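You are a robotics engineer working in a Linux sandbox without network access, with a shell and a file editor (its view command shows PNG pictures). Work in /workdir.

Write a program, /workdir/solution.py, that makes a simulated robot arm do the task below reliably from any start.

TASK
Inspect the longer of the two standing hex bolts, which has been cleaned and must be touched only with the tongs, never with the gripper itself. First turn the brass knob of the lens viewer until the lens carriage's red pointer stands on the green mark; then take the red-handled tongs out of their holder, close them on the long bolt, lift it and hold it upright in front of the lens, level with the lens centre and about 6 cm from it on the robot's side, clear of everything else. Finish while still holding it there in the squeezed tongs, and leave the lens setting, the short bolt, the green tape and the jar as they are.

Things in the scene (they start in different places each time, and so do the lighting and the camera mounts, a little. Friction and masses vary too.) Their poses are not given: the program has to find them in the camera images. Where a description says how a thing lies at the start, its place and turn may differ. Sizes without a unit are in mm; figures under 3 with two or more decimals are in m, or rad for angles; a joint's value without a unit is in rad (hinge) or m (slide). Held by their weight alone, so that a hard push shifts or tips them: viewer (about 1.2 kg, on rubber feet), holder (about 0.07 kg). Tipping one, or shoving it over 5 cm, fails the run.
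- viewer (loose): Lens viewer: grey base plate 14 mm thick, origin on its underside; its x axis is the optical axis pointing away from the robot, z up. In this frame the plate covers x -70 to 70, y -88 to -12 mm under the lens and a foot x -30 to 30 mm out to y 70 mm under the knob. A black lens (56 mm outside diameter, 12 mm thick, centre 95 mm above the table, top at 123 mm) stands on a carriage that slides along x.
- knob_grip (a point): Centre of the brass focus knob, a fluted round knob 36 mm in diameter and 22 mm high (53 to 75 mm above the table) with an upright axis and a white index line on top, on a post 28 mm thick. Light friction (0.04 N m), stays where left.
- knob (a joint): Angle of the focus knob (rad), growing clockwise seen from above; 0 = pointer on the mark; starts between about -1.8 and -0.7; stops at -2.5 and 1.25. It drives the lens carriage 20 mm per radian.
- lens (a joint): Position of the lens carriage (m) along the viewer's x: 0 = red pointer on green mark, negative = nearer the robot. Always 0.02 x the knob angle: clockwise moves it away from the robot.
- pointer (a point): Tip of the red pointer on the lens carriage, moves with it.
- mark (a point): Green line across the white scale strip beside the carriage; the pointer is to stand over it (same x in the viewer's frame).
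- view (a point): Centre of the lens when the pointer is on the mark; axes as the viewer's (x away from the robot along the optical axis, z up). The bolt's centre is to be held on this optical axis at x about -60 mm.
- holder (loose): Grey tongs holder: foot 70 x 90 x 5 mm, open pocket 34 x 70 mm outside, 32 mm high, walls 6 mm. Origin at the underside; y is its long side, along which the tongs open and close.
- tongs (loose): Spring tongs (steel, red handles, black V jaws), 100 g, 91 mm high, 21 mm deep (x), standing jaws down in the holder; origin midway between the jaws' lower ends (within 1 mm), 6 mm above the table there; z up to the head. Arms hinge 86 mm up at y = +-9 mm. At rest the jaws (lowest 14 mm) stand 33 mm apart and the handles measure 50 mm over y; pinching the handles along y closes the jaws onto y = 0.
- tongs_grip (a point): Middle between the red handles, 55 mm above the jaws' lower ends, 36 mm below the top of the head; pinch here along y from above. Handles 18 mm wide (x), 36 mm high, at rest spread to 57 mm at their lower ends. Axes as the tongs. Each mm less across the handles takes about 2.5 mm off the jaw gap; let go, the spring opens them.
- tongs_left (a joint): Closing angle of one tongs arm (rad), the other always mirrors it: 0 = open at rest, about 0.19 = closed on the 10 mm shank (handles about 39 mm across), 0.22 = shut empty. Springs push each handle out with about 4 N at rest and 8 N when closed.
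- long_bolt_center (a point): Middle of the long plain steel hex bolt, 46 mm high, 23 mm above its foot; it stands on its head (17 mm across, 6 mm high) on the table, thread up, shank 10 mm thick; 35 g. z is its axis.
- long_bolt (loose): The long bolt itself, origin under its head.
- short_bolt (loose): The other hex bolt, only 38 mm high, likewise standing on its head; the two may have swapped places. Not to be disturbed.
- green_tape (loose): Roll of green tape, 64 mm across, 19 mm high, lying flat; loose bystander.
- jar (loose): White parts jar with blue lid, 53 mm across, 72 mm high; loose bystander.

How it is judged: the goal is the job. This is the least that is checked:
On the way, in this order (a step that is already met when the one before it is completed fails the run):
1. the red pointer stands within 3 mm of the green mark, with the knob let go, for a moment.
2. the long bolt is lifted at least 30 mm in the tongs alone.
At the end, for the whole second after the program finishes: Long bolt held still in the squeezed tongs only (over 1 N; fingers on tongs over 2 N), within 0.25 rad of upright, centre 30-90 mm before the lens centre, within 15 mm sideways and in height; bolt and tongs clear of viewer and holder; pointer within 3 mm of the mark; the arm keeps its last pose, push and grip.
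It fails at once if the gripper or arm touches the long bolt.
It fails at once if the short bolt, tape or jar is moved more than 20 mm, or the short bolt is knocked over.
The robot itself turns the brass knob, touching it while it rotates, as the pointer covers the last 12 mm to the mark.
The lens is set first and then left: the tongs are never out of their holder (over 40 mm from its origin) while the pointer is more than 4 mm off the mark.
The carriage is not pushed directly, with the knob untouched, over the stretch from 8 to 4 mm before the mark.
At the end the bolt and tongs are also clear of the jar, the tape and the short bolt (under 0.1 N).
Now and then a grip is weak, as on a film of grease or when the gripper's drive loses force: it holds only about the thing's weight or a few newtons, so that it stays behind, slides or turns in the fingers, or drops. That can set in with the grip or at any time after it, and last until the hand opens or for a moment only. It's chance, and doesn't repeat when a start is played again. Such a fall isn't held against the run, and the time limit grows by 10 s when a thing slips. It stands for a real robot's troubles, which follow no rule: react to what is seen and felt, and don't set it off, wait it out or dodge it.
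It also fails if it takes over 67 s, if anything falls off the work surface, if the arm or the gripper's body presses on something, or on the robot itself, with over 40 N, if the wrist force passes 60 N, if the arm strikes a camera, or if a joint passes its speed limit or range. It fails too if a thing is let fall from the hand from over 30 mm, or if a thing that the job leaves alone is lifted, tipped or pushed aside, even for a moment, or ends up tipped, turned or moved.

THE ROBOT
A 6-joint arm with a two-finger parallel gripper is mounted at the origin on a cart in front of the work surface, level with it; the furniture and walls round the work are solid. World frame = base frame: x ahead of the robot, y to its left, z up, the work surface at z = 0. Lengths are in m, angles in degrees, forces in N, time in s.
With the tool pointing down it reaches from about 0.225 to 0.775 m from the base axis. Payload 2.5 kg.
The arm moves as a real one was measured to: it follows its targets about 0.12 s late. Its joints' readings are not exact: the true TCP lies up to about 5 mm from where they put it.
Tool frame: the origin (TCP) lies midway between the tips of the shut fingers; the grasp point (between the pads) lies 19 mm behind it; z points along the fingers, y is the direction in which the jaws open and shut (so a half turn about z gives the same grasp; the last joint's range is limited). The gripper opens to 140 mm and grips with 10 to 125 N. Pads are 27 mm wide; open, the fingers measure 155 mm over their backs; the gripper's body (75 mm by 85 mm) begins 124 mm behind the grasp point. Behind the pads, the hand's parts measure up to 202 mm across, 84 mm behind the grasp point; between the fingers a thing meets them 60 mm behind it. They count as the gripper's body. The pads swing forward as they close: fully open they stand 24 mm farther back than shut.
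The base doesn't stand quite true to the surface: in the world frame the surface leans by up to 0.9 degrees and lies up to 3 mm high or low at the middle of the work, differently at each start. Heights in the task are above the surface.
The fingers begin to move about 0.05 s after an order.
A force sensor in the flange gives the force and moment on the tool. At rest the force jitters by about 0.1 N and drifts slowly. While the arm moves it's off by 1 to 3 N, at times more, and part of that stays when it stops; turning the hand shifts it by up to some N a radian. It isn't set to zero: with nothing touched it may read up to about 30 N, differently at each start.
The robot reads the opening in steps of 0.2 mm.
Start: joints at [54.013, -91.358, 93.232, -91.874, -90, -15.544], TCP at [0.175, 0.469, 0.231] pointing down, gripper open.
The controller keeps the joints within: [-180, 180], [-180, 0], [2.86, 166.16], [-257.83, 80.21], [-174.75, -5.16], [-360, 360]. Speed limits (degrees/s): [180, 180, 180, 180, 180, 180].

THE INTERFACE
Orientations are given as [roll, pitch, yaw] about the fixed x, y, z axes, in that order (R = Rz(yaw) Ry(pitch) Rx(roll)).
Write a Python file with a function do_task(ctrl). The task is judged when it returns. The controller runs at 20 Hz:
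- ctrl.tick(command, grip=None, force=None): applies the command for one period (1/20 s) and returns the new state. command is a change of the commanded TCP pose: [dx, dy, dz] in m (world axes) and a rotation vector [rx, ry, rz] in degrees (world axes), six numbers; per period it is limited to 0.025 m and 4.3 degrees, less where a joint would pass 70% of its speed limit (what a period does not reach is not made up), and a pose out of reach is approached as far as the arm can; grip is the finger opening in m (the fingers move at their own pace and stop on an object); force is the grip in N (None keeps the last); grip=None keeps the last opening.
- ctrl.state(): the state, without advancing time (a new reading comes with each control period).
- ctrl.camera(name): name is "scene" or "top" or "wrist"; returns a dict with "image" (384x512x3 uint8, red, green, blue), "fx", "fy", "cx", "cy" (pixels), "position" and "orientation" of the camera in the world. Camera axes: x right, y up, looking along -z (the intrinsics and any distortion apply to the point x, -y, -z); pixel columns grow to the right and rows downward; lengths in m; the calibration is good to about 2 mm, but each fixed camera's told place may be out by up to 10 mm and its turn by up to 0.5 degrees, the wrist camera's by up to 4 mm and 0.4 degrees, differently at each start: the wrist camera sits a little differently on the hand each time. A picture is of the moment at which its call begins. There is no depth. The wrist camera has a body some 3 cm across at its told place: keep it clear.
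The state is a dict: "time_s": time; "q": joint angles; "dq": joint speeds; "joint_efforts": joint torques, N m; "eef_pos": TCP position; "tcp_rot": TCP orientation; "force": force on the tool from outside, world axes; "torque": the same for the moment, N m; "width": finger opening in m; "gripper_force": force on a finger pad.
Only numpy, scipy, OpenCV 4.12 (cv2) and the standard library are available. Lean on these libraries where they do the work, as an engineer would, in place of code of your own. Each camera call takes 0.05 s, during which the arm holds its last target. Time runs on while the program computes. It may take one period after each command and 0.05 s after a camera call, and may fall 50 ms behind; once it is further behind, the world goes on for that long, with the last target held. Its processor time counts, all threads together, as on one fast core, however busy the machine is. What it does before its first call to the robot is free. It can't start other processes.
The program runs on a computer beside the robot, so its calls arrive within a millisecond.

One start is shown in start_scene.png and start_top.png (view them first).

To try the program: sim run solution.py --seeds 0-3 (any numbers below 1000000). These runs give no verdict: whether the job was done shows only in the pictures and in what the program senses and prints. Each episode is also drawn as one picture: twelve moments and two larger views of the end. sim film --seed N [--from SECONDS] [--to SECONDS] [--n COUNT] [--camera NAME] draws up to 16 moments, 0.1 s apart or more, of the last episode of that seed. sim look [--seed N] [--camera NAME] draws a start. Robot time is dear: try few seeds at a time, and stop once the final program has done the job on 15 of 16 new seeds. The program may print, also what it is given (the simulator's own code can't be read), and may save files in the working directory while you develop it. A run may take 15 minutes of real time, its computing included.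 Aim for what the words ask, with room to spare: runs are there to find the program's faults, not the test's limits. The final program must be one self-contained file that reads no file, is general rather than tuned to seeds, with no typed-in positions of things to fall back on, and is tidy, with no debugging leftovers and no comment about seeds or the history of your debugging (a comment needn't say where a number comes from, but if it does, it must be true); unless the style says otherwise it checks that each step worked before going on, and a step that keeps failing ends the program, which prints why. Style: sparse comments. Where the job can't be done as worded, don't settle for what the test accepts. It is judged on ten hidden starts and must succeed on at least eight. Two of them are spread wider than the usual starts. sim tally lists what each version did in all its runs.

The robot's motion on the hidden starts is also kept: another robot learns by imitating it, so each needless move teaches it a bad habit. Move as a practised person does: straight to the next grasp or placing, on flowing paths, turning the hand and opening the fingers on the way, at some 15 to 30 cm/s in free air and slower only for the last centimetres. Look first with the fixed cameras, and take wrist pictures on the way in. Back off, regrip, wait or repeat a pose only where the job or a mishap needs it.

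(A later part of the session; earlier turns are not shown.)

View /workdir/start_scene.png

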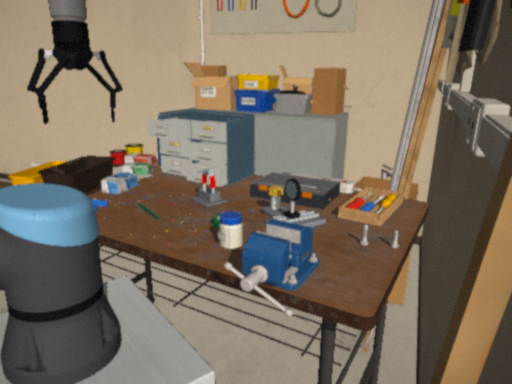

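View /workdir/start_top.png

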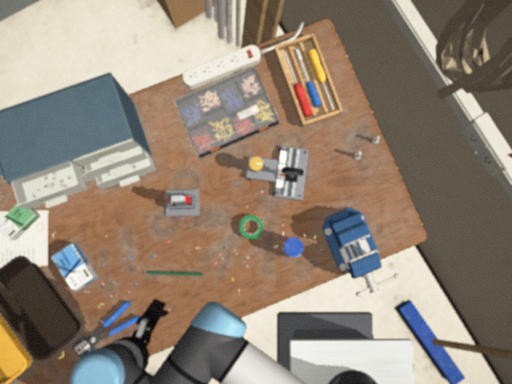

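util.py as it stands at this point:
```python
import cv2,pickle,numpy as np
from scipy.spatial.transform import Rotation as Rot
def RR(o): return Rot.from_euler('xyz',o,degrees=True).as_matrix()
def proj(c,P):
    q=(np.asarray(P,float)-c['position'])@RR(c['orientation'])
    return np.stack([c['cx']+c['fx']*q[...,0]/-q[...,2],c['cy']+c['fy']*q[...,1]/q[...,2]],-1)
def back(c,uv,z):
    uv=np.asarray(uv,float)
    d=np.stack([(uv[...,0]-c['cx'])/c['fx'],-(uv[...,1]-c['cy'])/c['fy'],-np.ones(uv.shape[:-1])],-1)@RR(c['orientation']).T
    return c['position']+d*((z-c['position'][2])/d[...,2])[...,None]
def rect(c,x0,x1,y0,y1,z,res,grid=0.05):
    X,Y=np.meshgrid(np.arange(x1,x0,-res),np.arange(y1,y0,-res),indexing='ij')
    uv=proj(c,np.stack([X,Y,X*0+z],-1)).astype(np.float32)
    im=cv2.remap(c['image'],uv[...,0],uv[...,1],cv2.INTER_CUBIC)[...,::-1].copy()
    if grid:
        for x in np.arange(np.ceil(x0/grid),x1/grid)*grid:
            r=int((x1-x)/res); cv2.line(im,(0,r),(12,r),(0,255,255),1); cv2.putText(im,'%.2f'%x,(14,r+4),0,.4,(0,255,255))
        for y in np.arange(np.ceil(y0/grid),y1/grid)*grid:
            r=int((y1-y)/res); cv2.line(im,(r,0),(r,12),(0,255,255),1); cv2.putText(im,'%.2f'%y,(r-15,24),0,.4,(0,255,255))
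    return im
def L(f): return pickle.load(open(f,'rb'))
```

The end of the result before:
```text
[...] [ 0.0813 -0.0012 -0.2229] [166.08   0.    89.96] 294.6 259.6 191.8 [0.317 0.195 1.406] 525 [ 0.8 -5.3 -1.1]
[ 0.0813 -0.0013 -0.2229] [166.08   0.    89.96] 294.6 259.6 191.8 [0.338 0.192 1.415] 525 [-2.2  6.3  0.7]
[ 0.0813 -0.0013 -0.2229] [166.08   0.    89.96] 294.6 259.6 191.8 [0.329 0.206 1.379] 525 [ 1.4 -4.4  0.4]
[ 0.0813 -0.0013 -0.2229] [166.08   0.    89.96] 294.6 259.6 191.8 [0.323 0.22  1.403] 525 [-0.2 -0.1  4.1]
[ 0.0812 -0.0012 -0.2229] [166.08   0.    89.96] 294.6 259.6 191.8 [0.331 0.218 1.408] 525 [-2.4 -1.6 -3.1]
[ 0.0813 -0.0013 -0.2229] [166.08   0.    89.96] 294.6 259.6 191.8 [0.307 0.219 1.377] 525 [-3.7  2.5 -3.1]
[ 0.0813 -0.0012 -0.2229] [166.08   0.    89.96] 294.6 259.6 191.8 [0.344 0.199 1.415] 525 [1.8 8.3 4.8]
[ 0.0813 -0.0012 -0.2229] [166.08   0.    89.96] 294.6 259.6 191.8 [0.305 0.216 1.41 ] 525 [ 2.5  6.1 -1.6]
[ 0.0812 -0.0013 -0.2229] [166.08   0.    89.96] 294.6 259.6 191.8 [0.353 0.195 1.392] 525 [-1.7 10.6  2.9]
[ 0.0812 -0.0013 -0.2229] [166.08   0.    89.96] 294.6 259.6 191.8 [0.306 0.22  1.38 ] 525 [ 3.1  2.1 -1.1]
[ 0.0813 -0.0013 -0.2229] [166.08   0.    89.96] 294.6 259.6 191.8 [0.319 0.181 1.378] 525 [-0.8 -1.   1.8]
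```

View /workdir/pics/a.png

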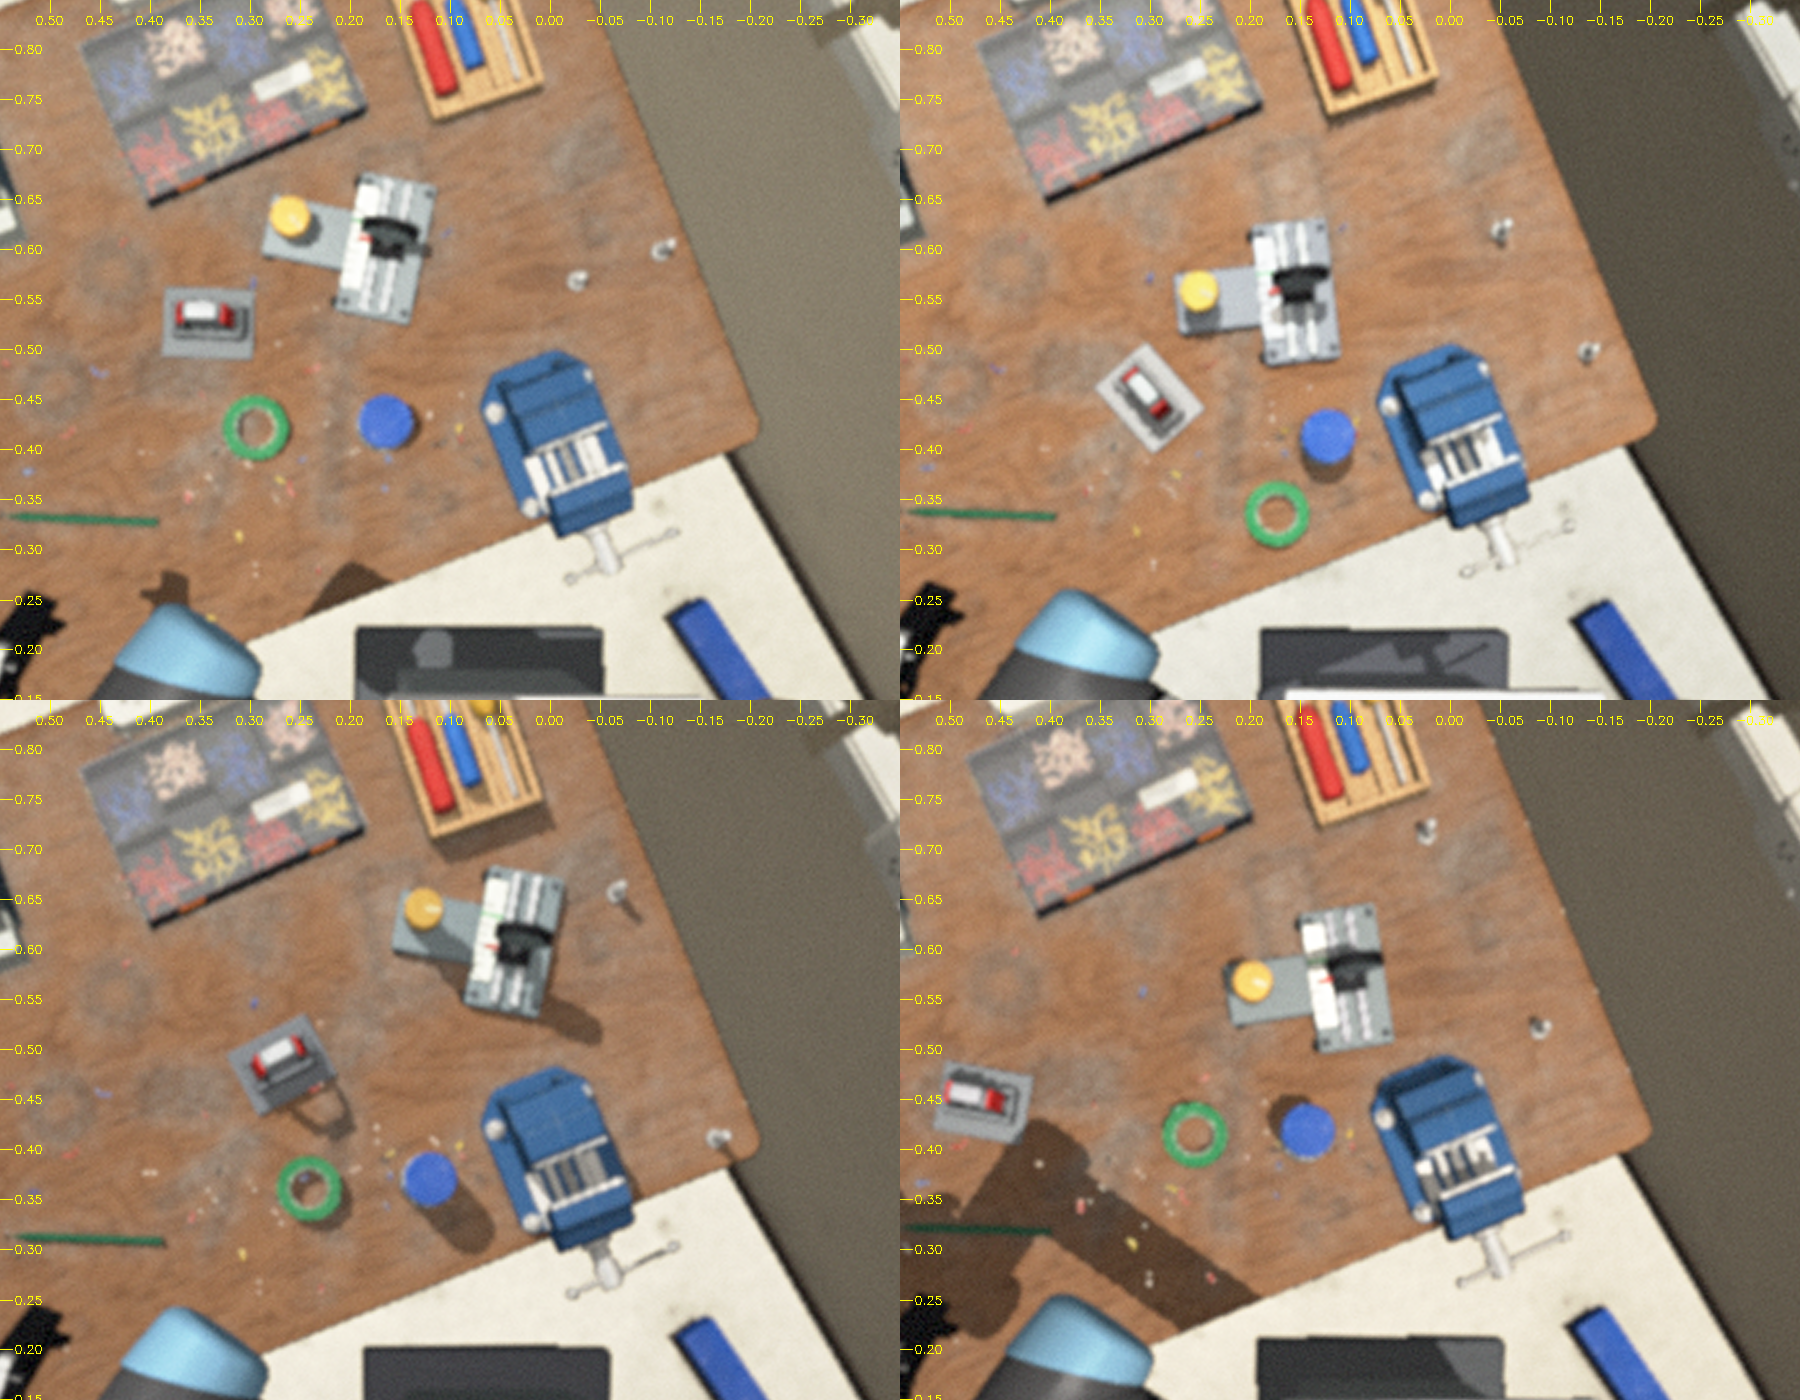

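```bash
cd /workdir; cat > survey.py <<'E'
import numpy as np, pickle
from scipy.spatial.transform import Rotation as Rot
def do_task(ctrl):
    s=ctrl.state(); cur=np.r_[s['eef_pos'],s['tcp_rot'][2]]; out=[]; log=[]
    def snap():
        st=ctrl.state(); c=ctrl.camera('wrist'); c['state']=st; out.append(c)
    def go(p,grip=None,mid=False):
        nonlocal cur
        p=np.array(p,float); d=p-cur
        n=int(max(np.linalg.norm(d[:3])/0.2,abs(d[3])/45,0.5)*20)+1; last=0
        for i in range(1,n+1):
            f=.5-.5*np.cos(np.pi*i/n); e=d*(f-last); last=f
            st=ctrl.tick([*e[:3],0,0,e[3]],grip=grip); log.append((cur+d*f,st))
            if mid and i in(n//2,3*n//4): snap()
        cur=p
        for i in range(8): log.append((cur,ctrl.tick([0]*6)))
        snap()
    go([.62,.255,.2,70],.07,True)
    go([.62,.255,.12,70],.06)
    go([.62,.255,.12,0],.06)
    go([.60,.16,.15,0],.036)
    go([.60,.16,.15,-90],.036)
    go([.525,.34,.2,0],.08)
    go([.525,.34,.125,0],.08)
    go([.44,.34,.13,0],.08)
    go([.525,.34,.13,90],.08)
    go([.56,-.06,.2,0],.05)
    go([.57,-.025,.1,0],.05)
    go([.595,-.11,.1,0],.05)
    go([.595,-.11,.1,-50],.0)
    pickle.dump((out,log),open('/workdir/data/survey0.pkl','wb'))
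E
sim run survey.py --seeds 0; python3 -c "
from util import *
o,l=L('data/survey0.pkl')
ims=[cv2.resize(c['image'][...,::-1],None,fx=2,fy=2,interpolation=cv2.INTER_CUBIC) for c in o]
ims.append(ims[0]*0)
for k in range(4): cv2.imwrite('pics/s%d.png'%k,np.vstack([np.hstack(ims[4*k:4*k+2]),np.hstack(ims[4*k+2:4*k+4])]))
"
```

View /workdir/pics/s0.png

View /workdir/pics/s1.png

View /workdir/pics/s2.png

View /workdir/pics/s3.png

```text
seed 0: ran (24.0 s)
  peaks (forces smoothed over 0.04 s; joint_speed as a share of its limit): {'wrist_N': 2.43, 'joint_speed': 0.39}
seed 0 drawn, picture: /workdir/pics/film_17_0.png
1 run
```

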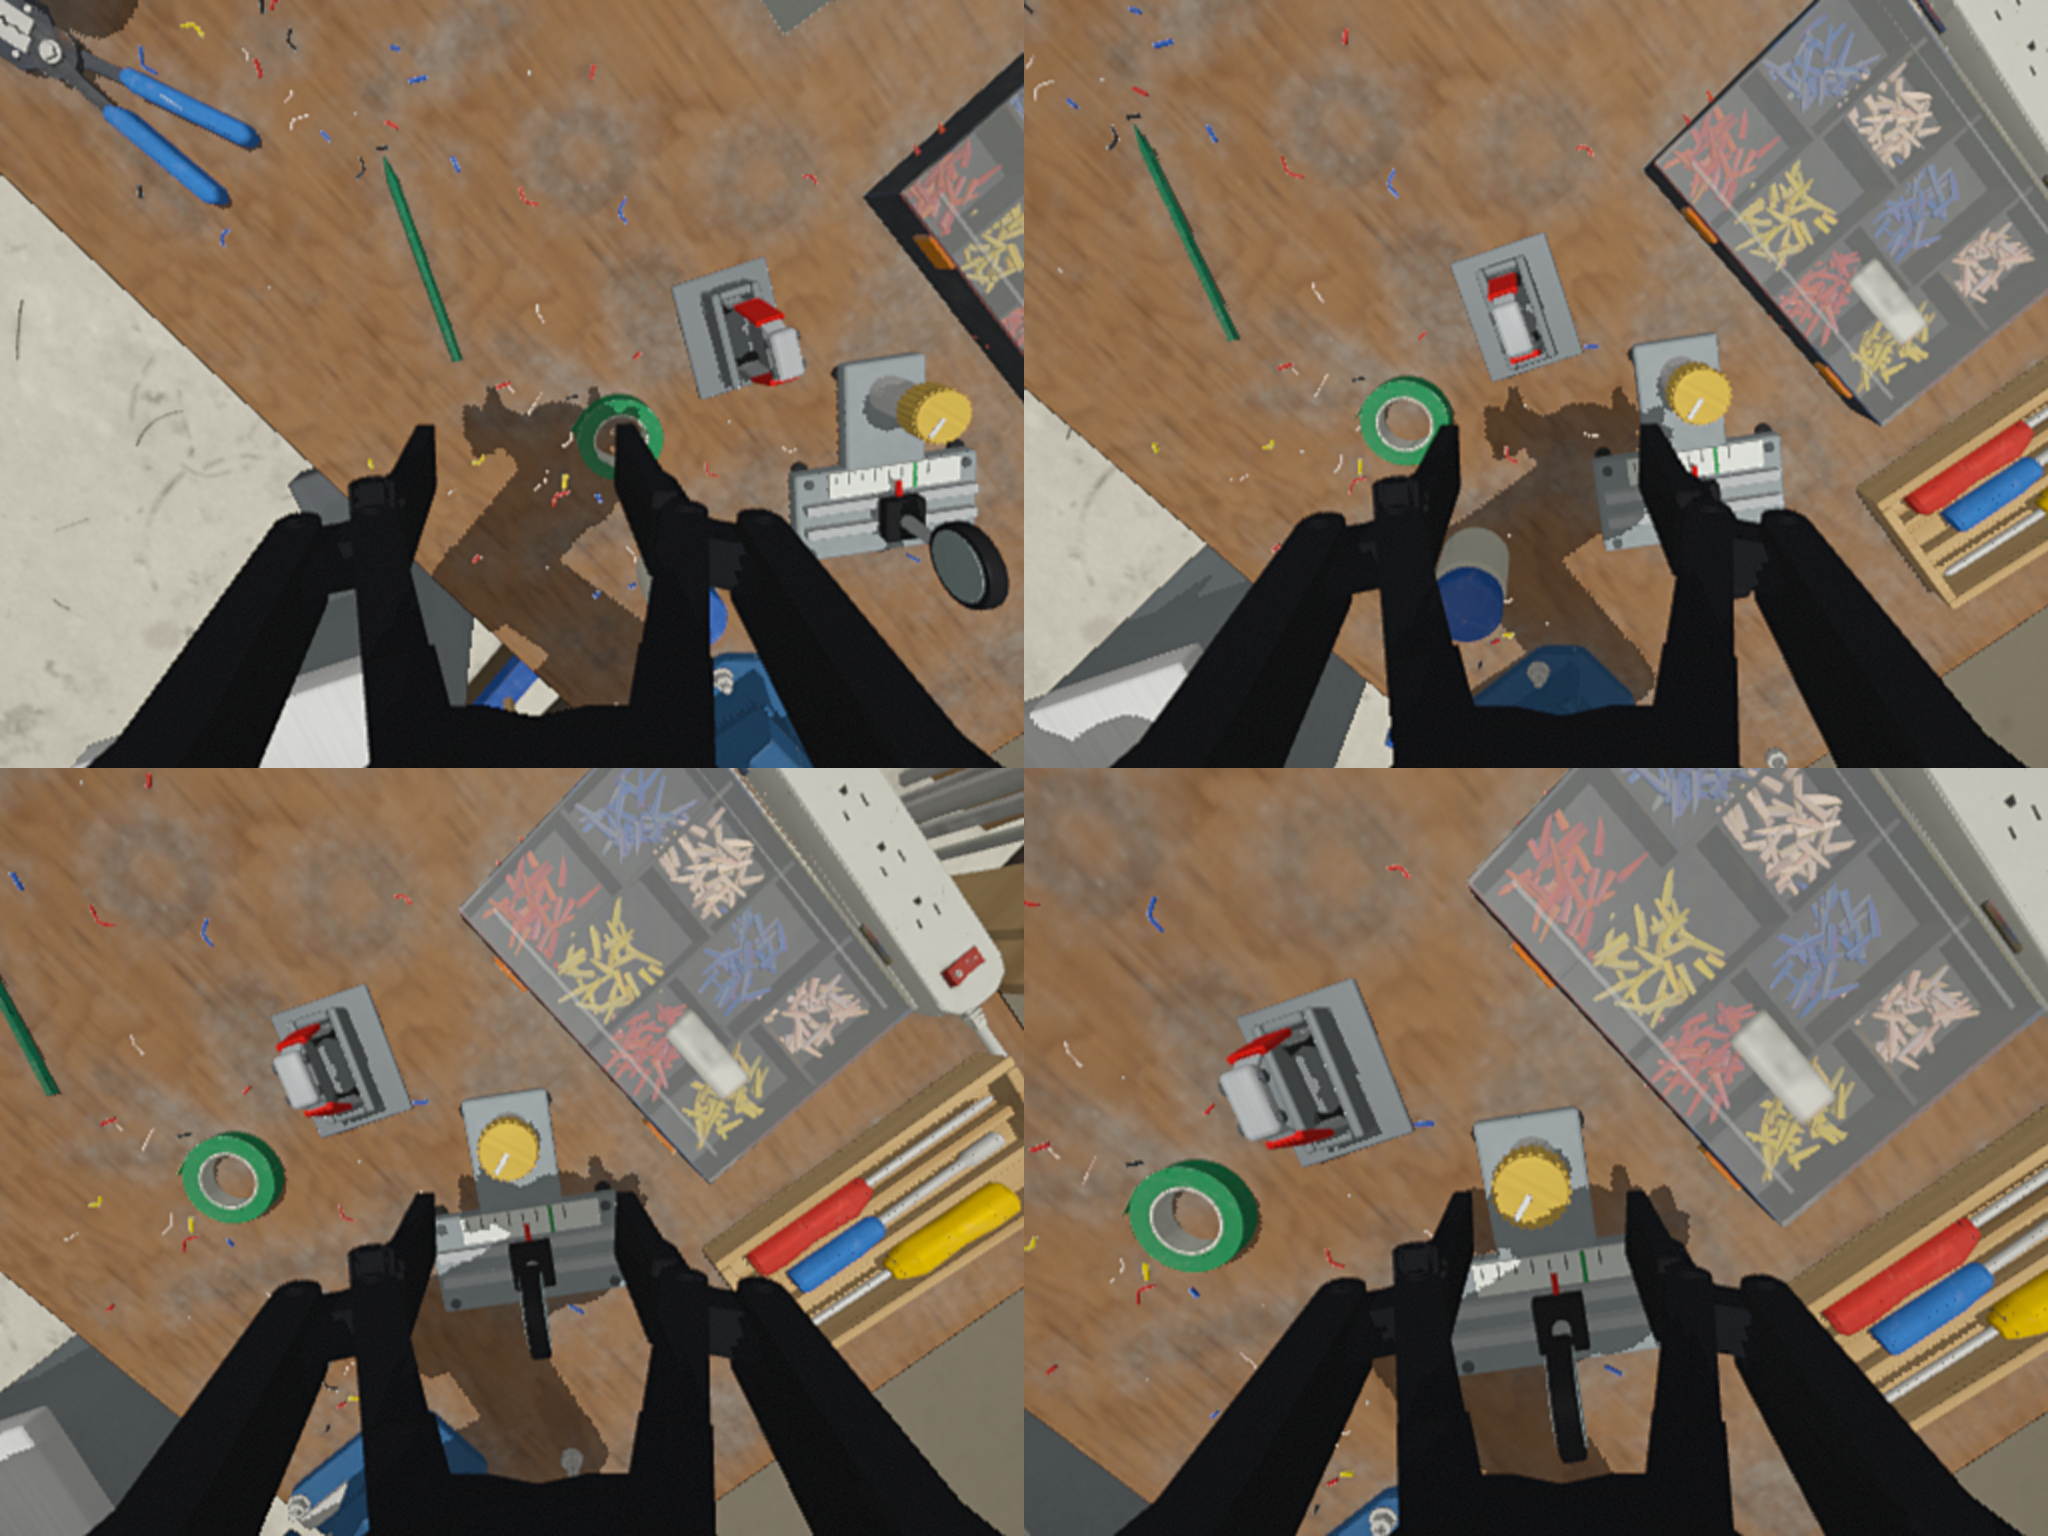

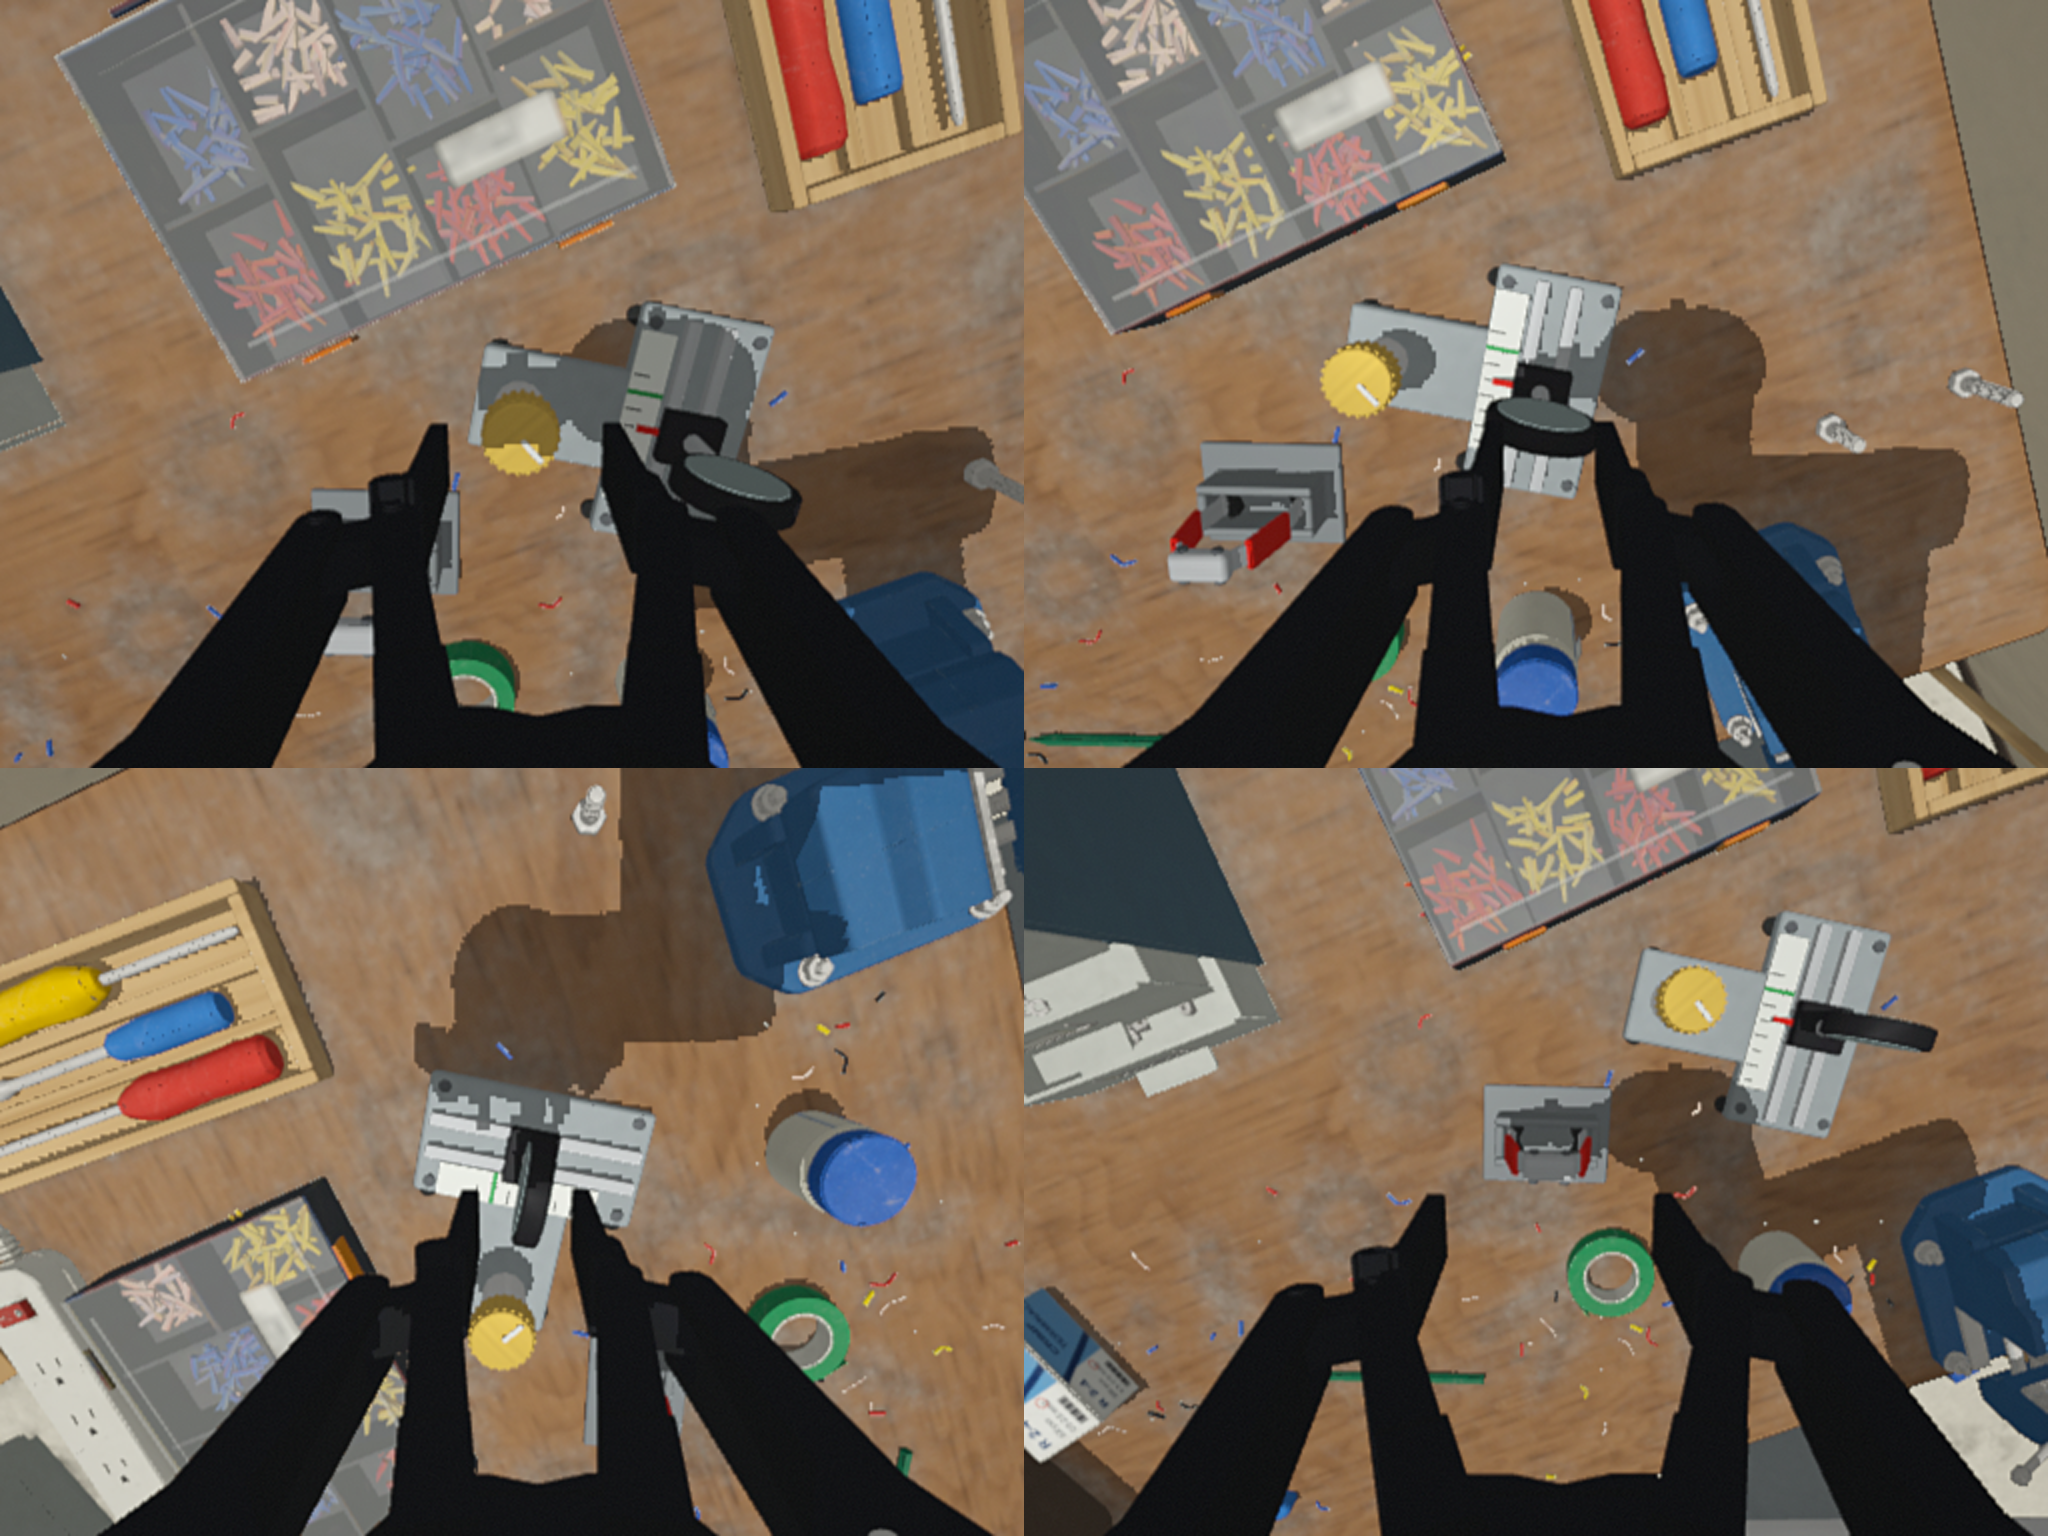

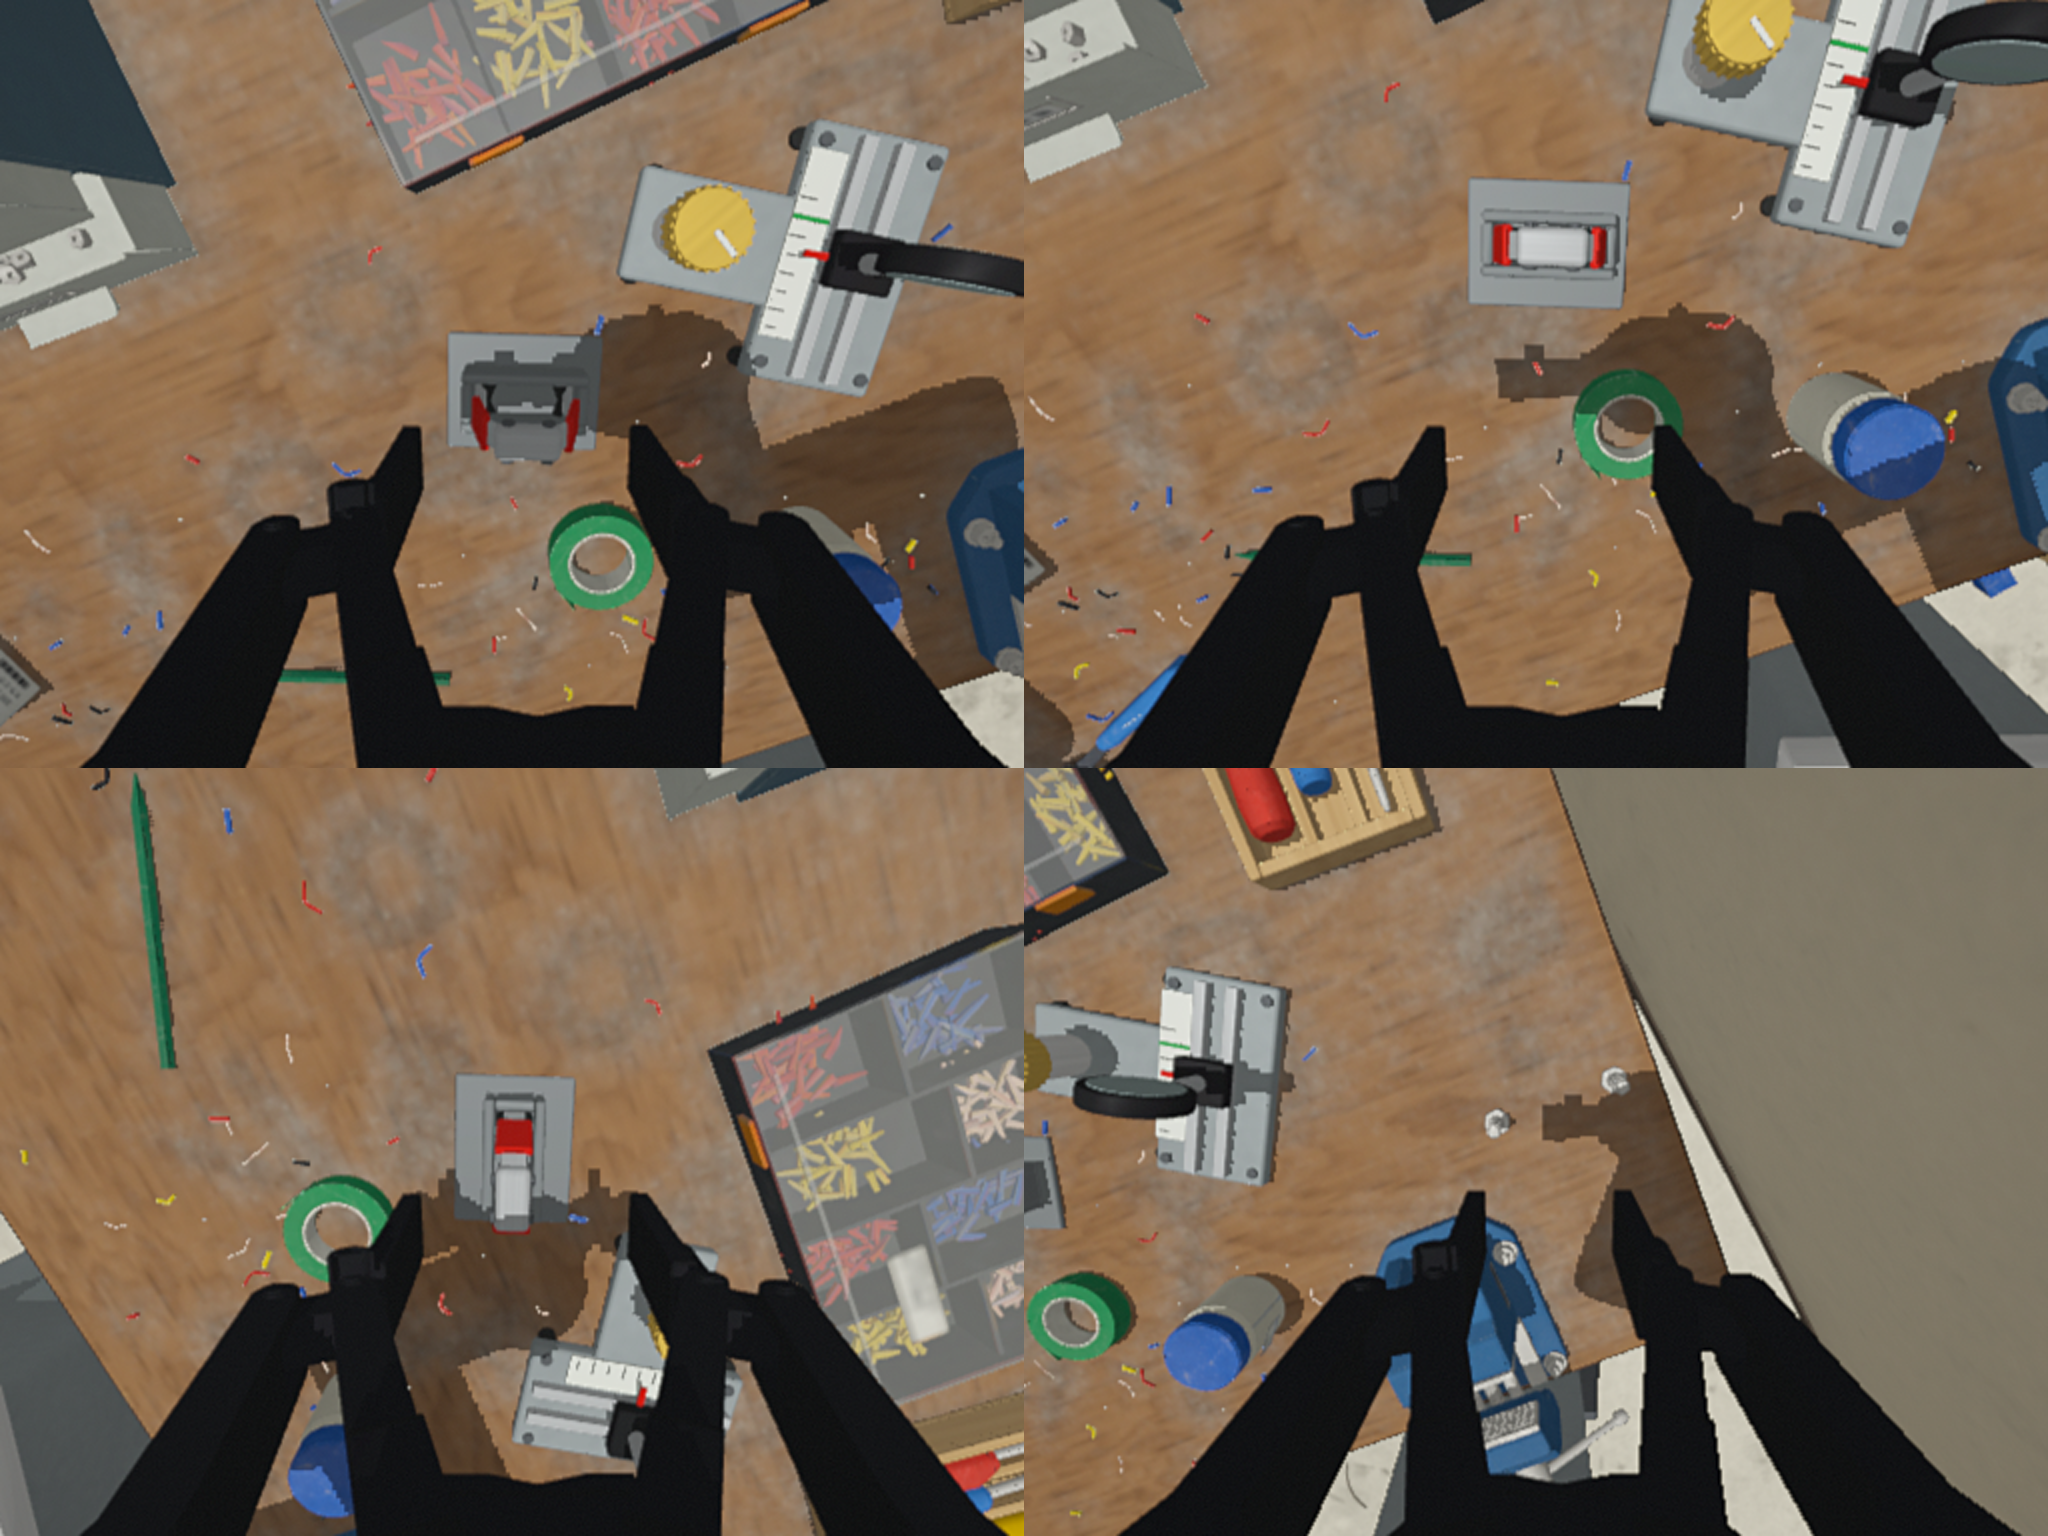

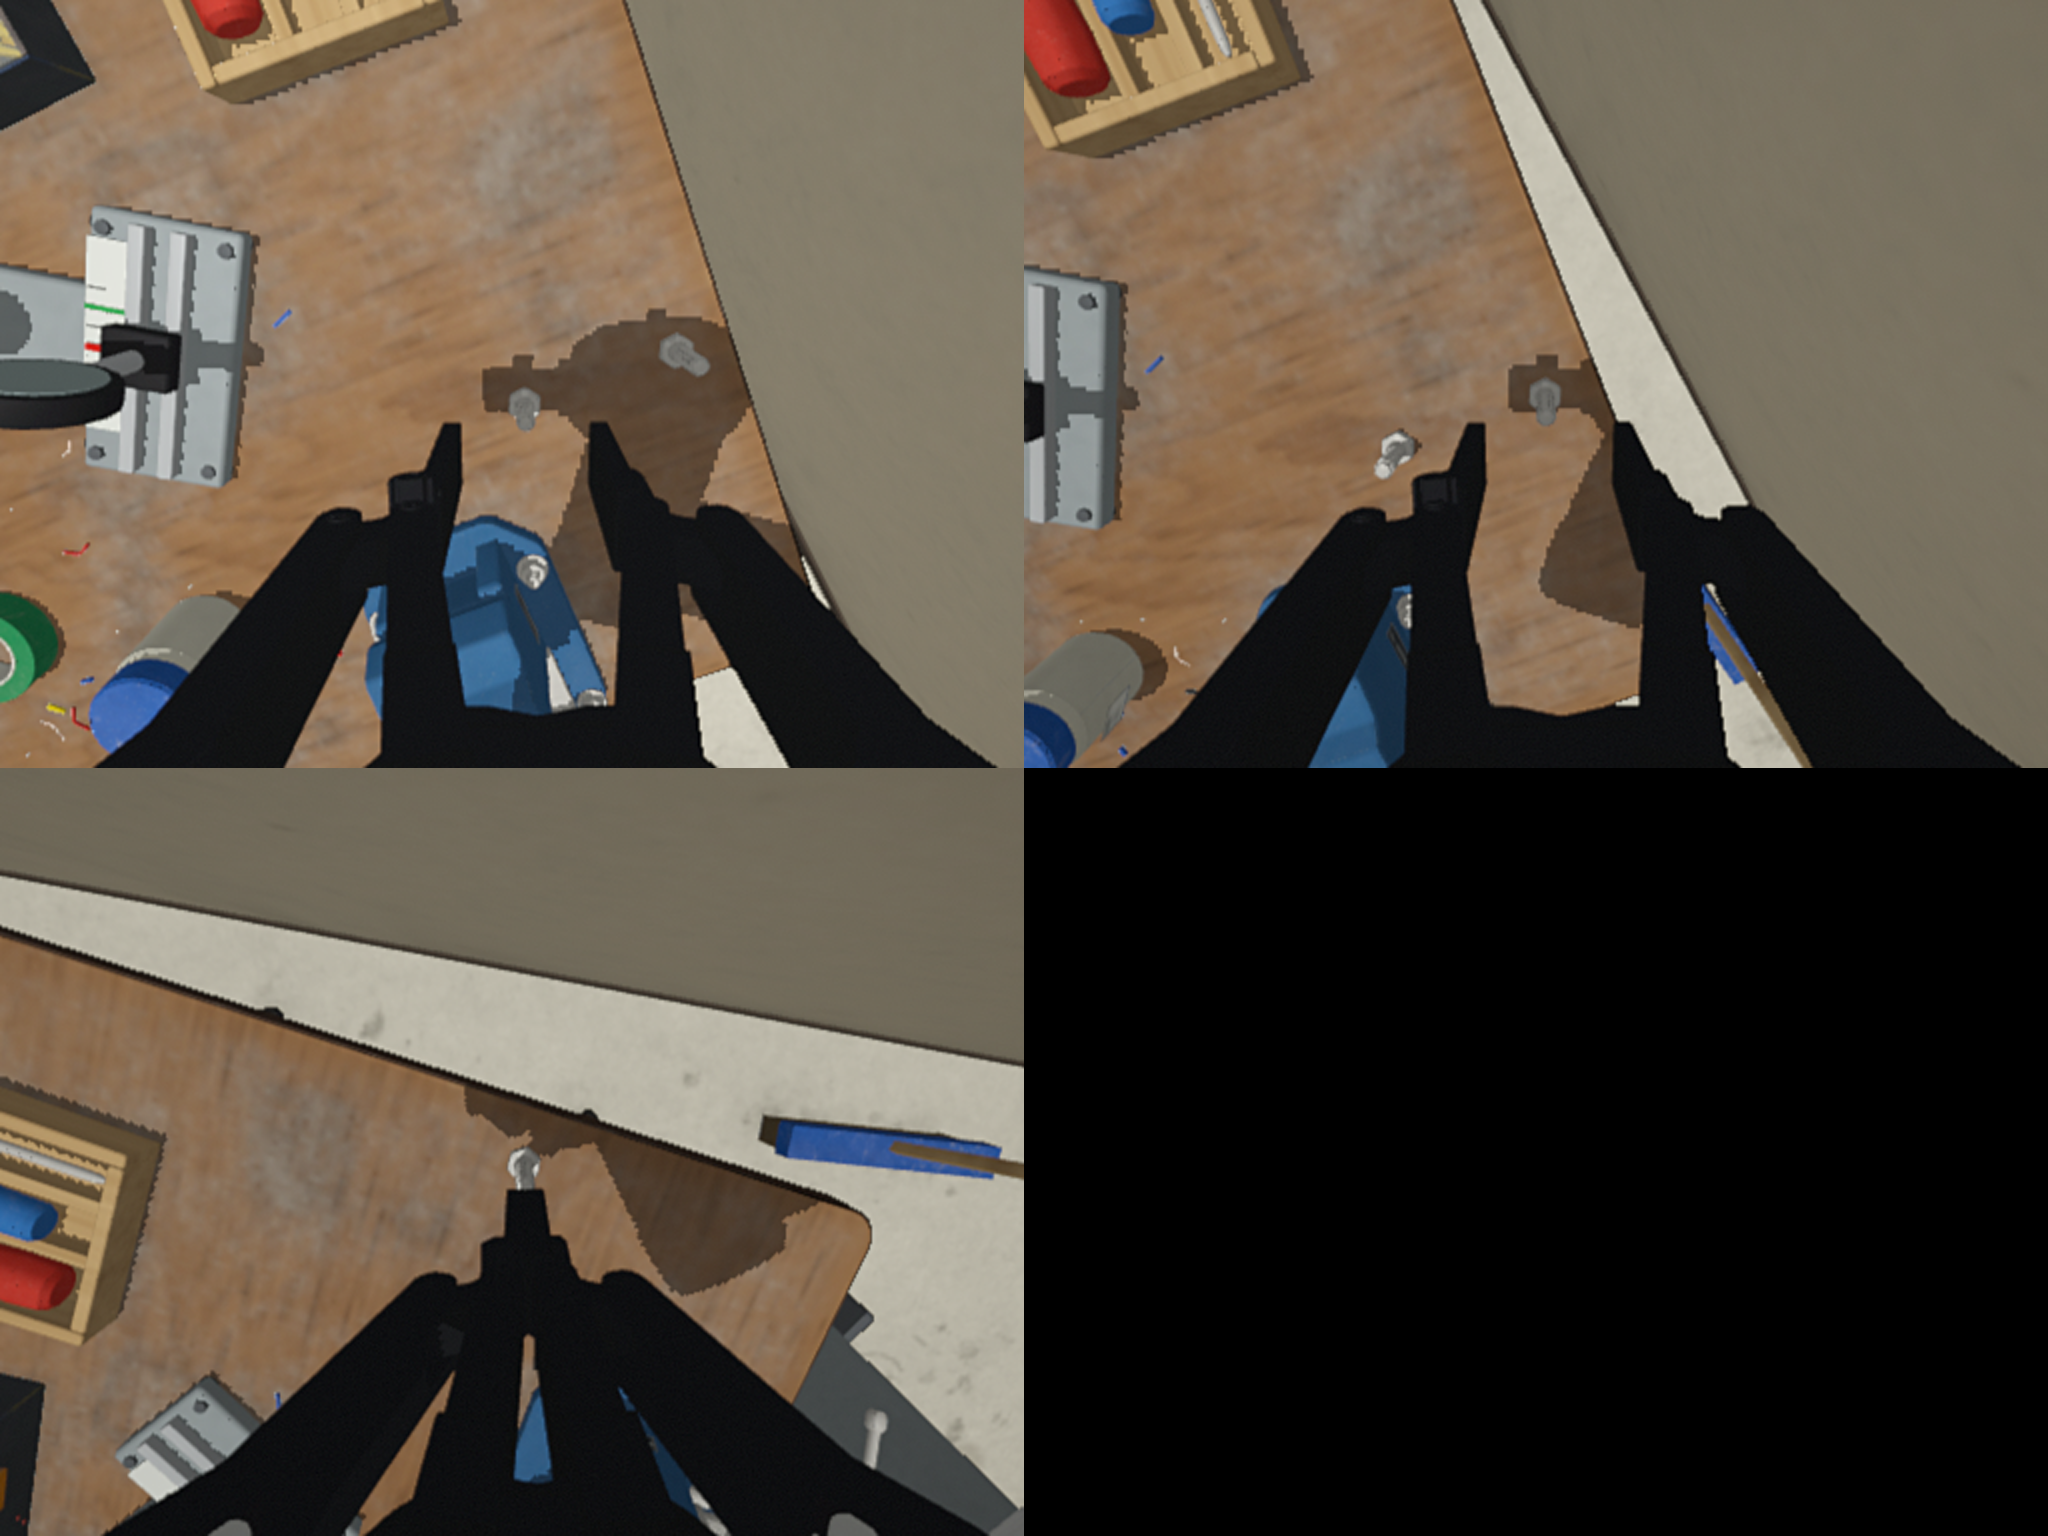

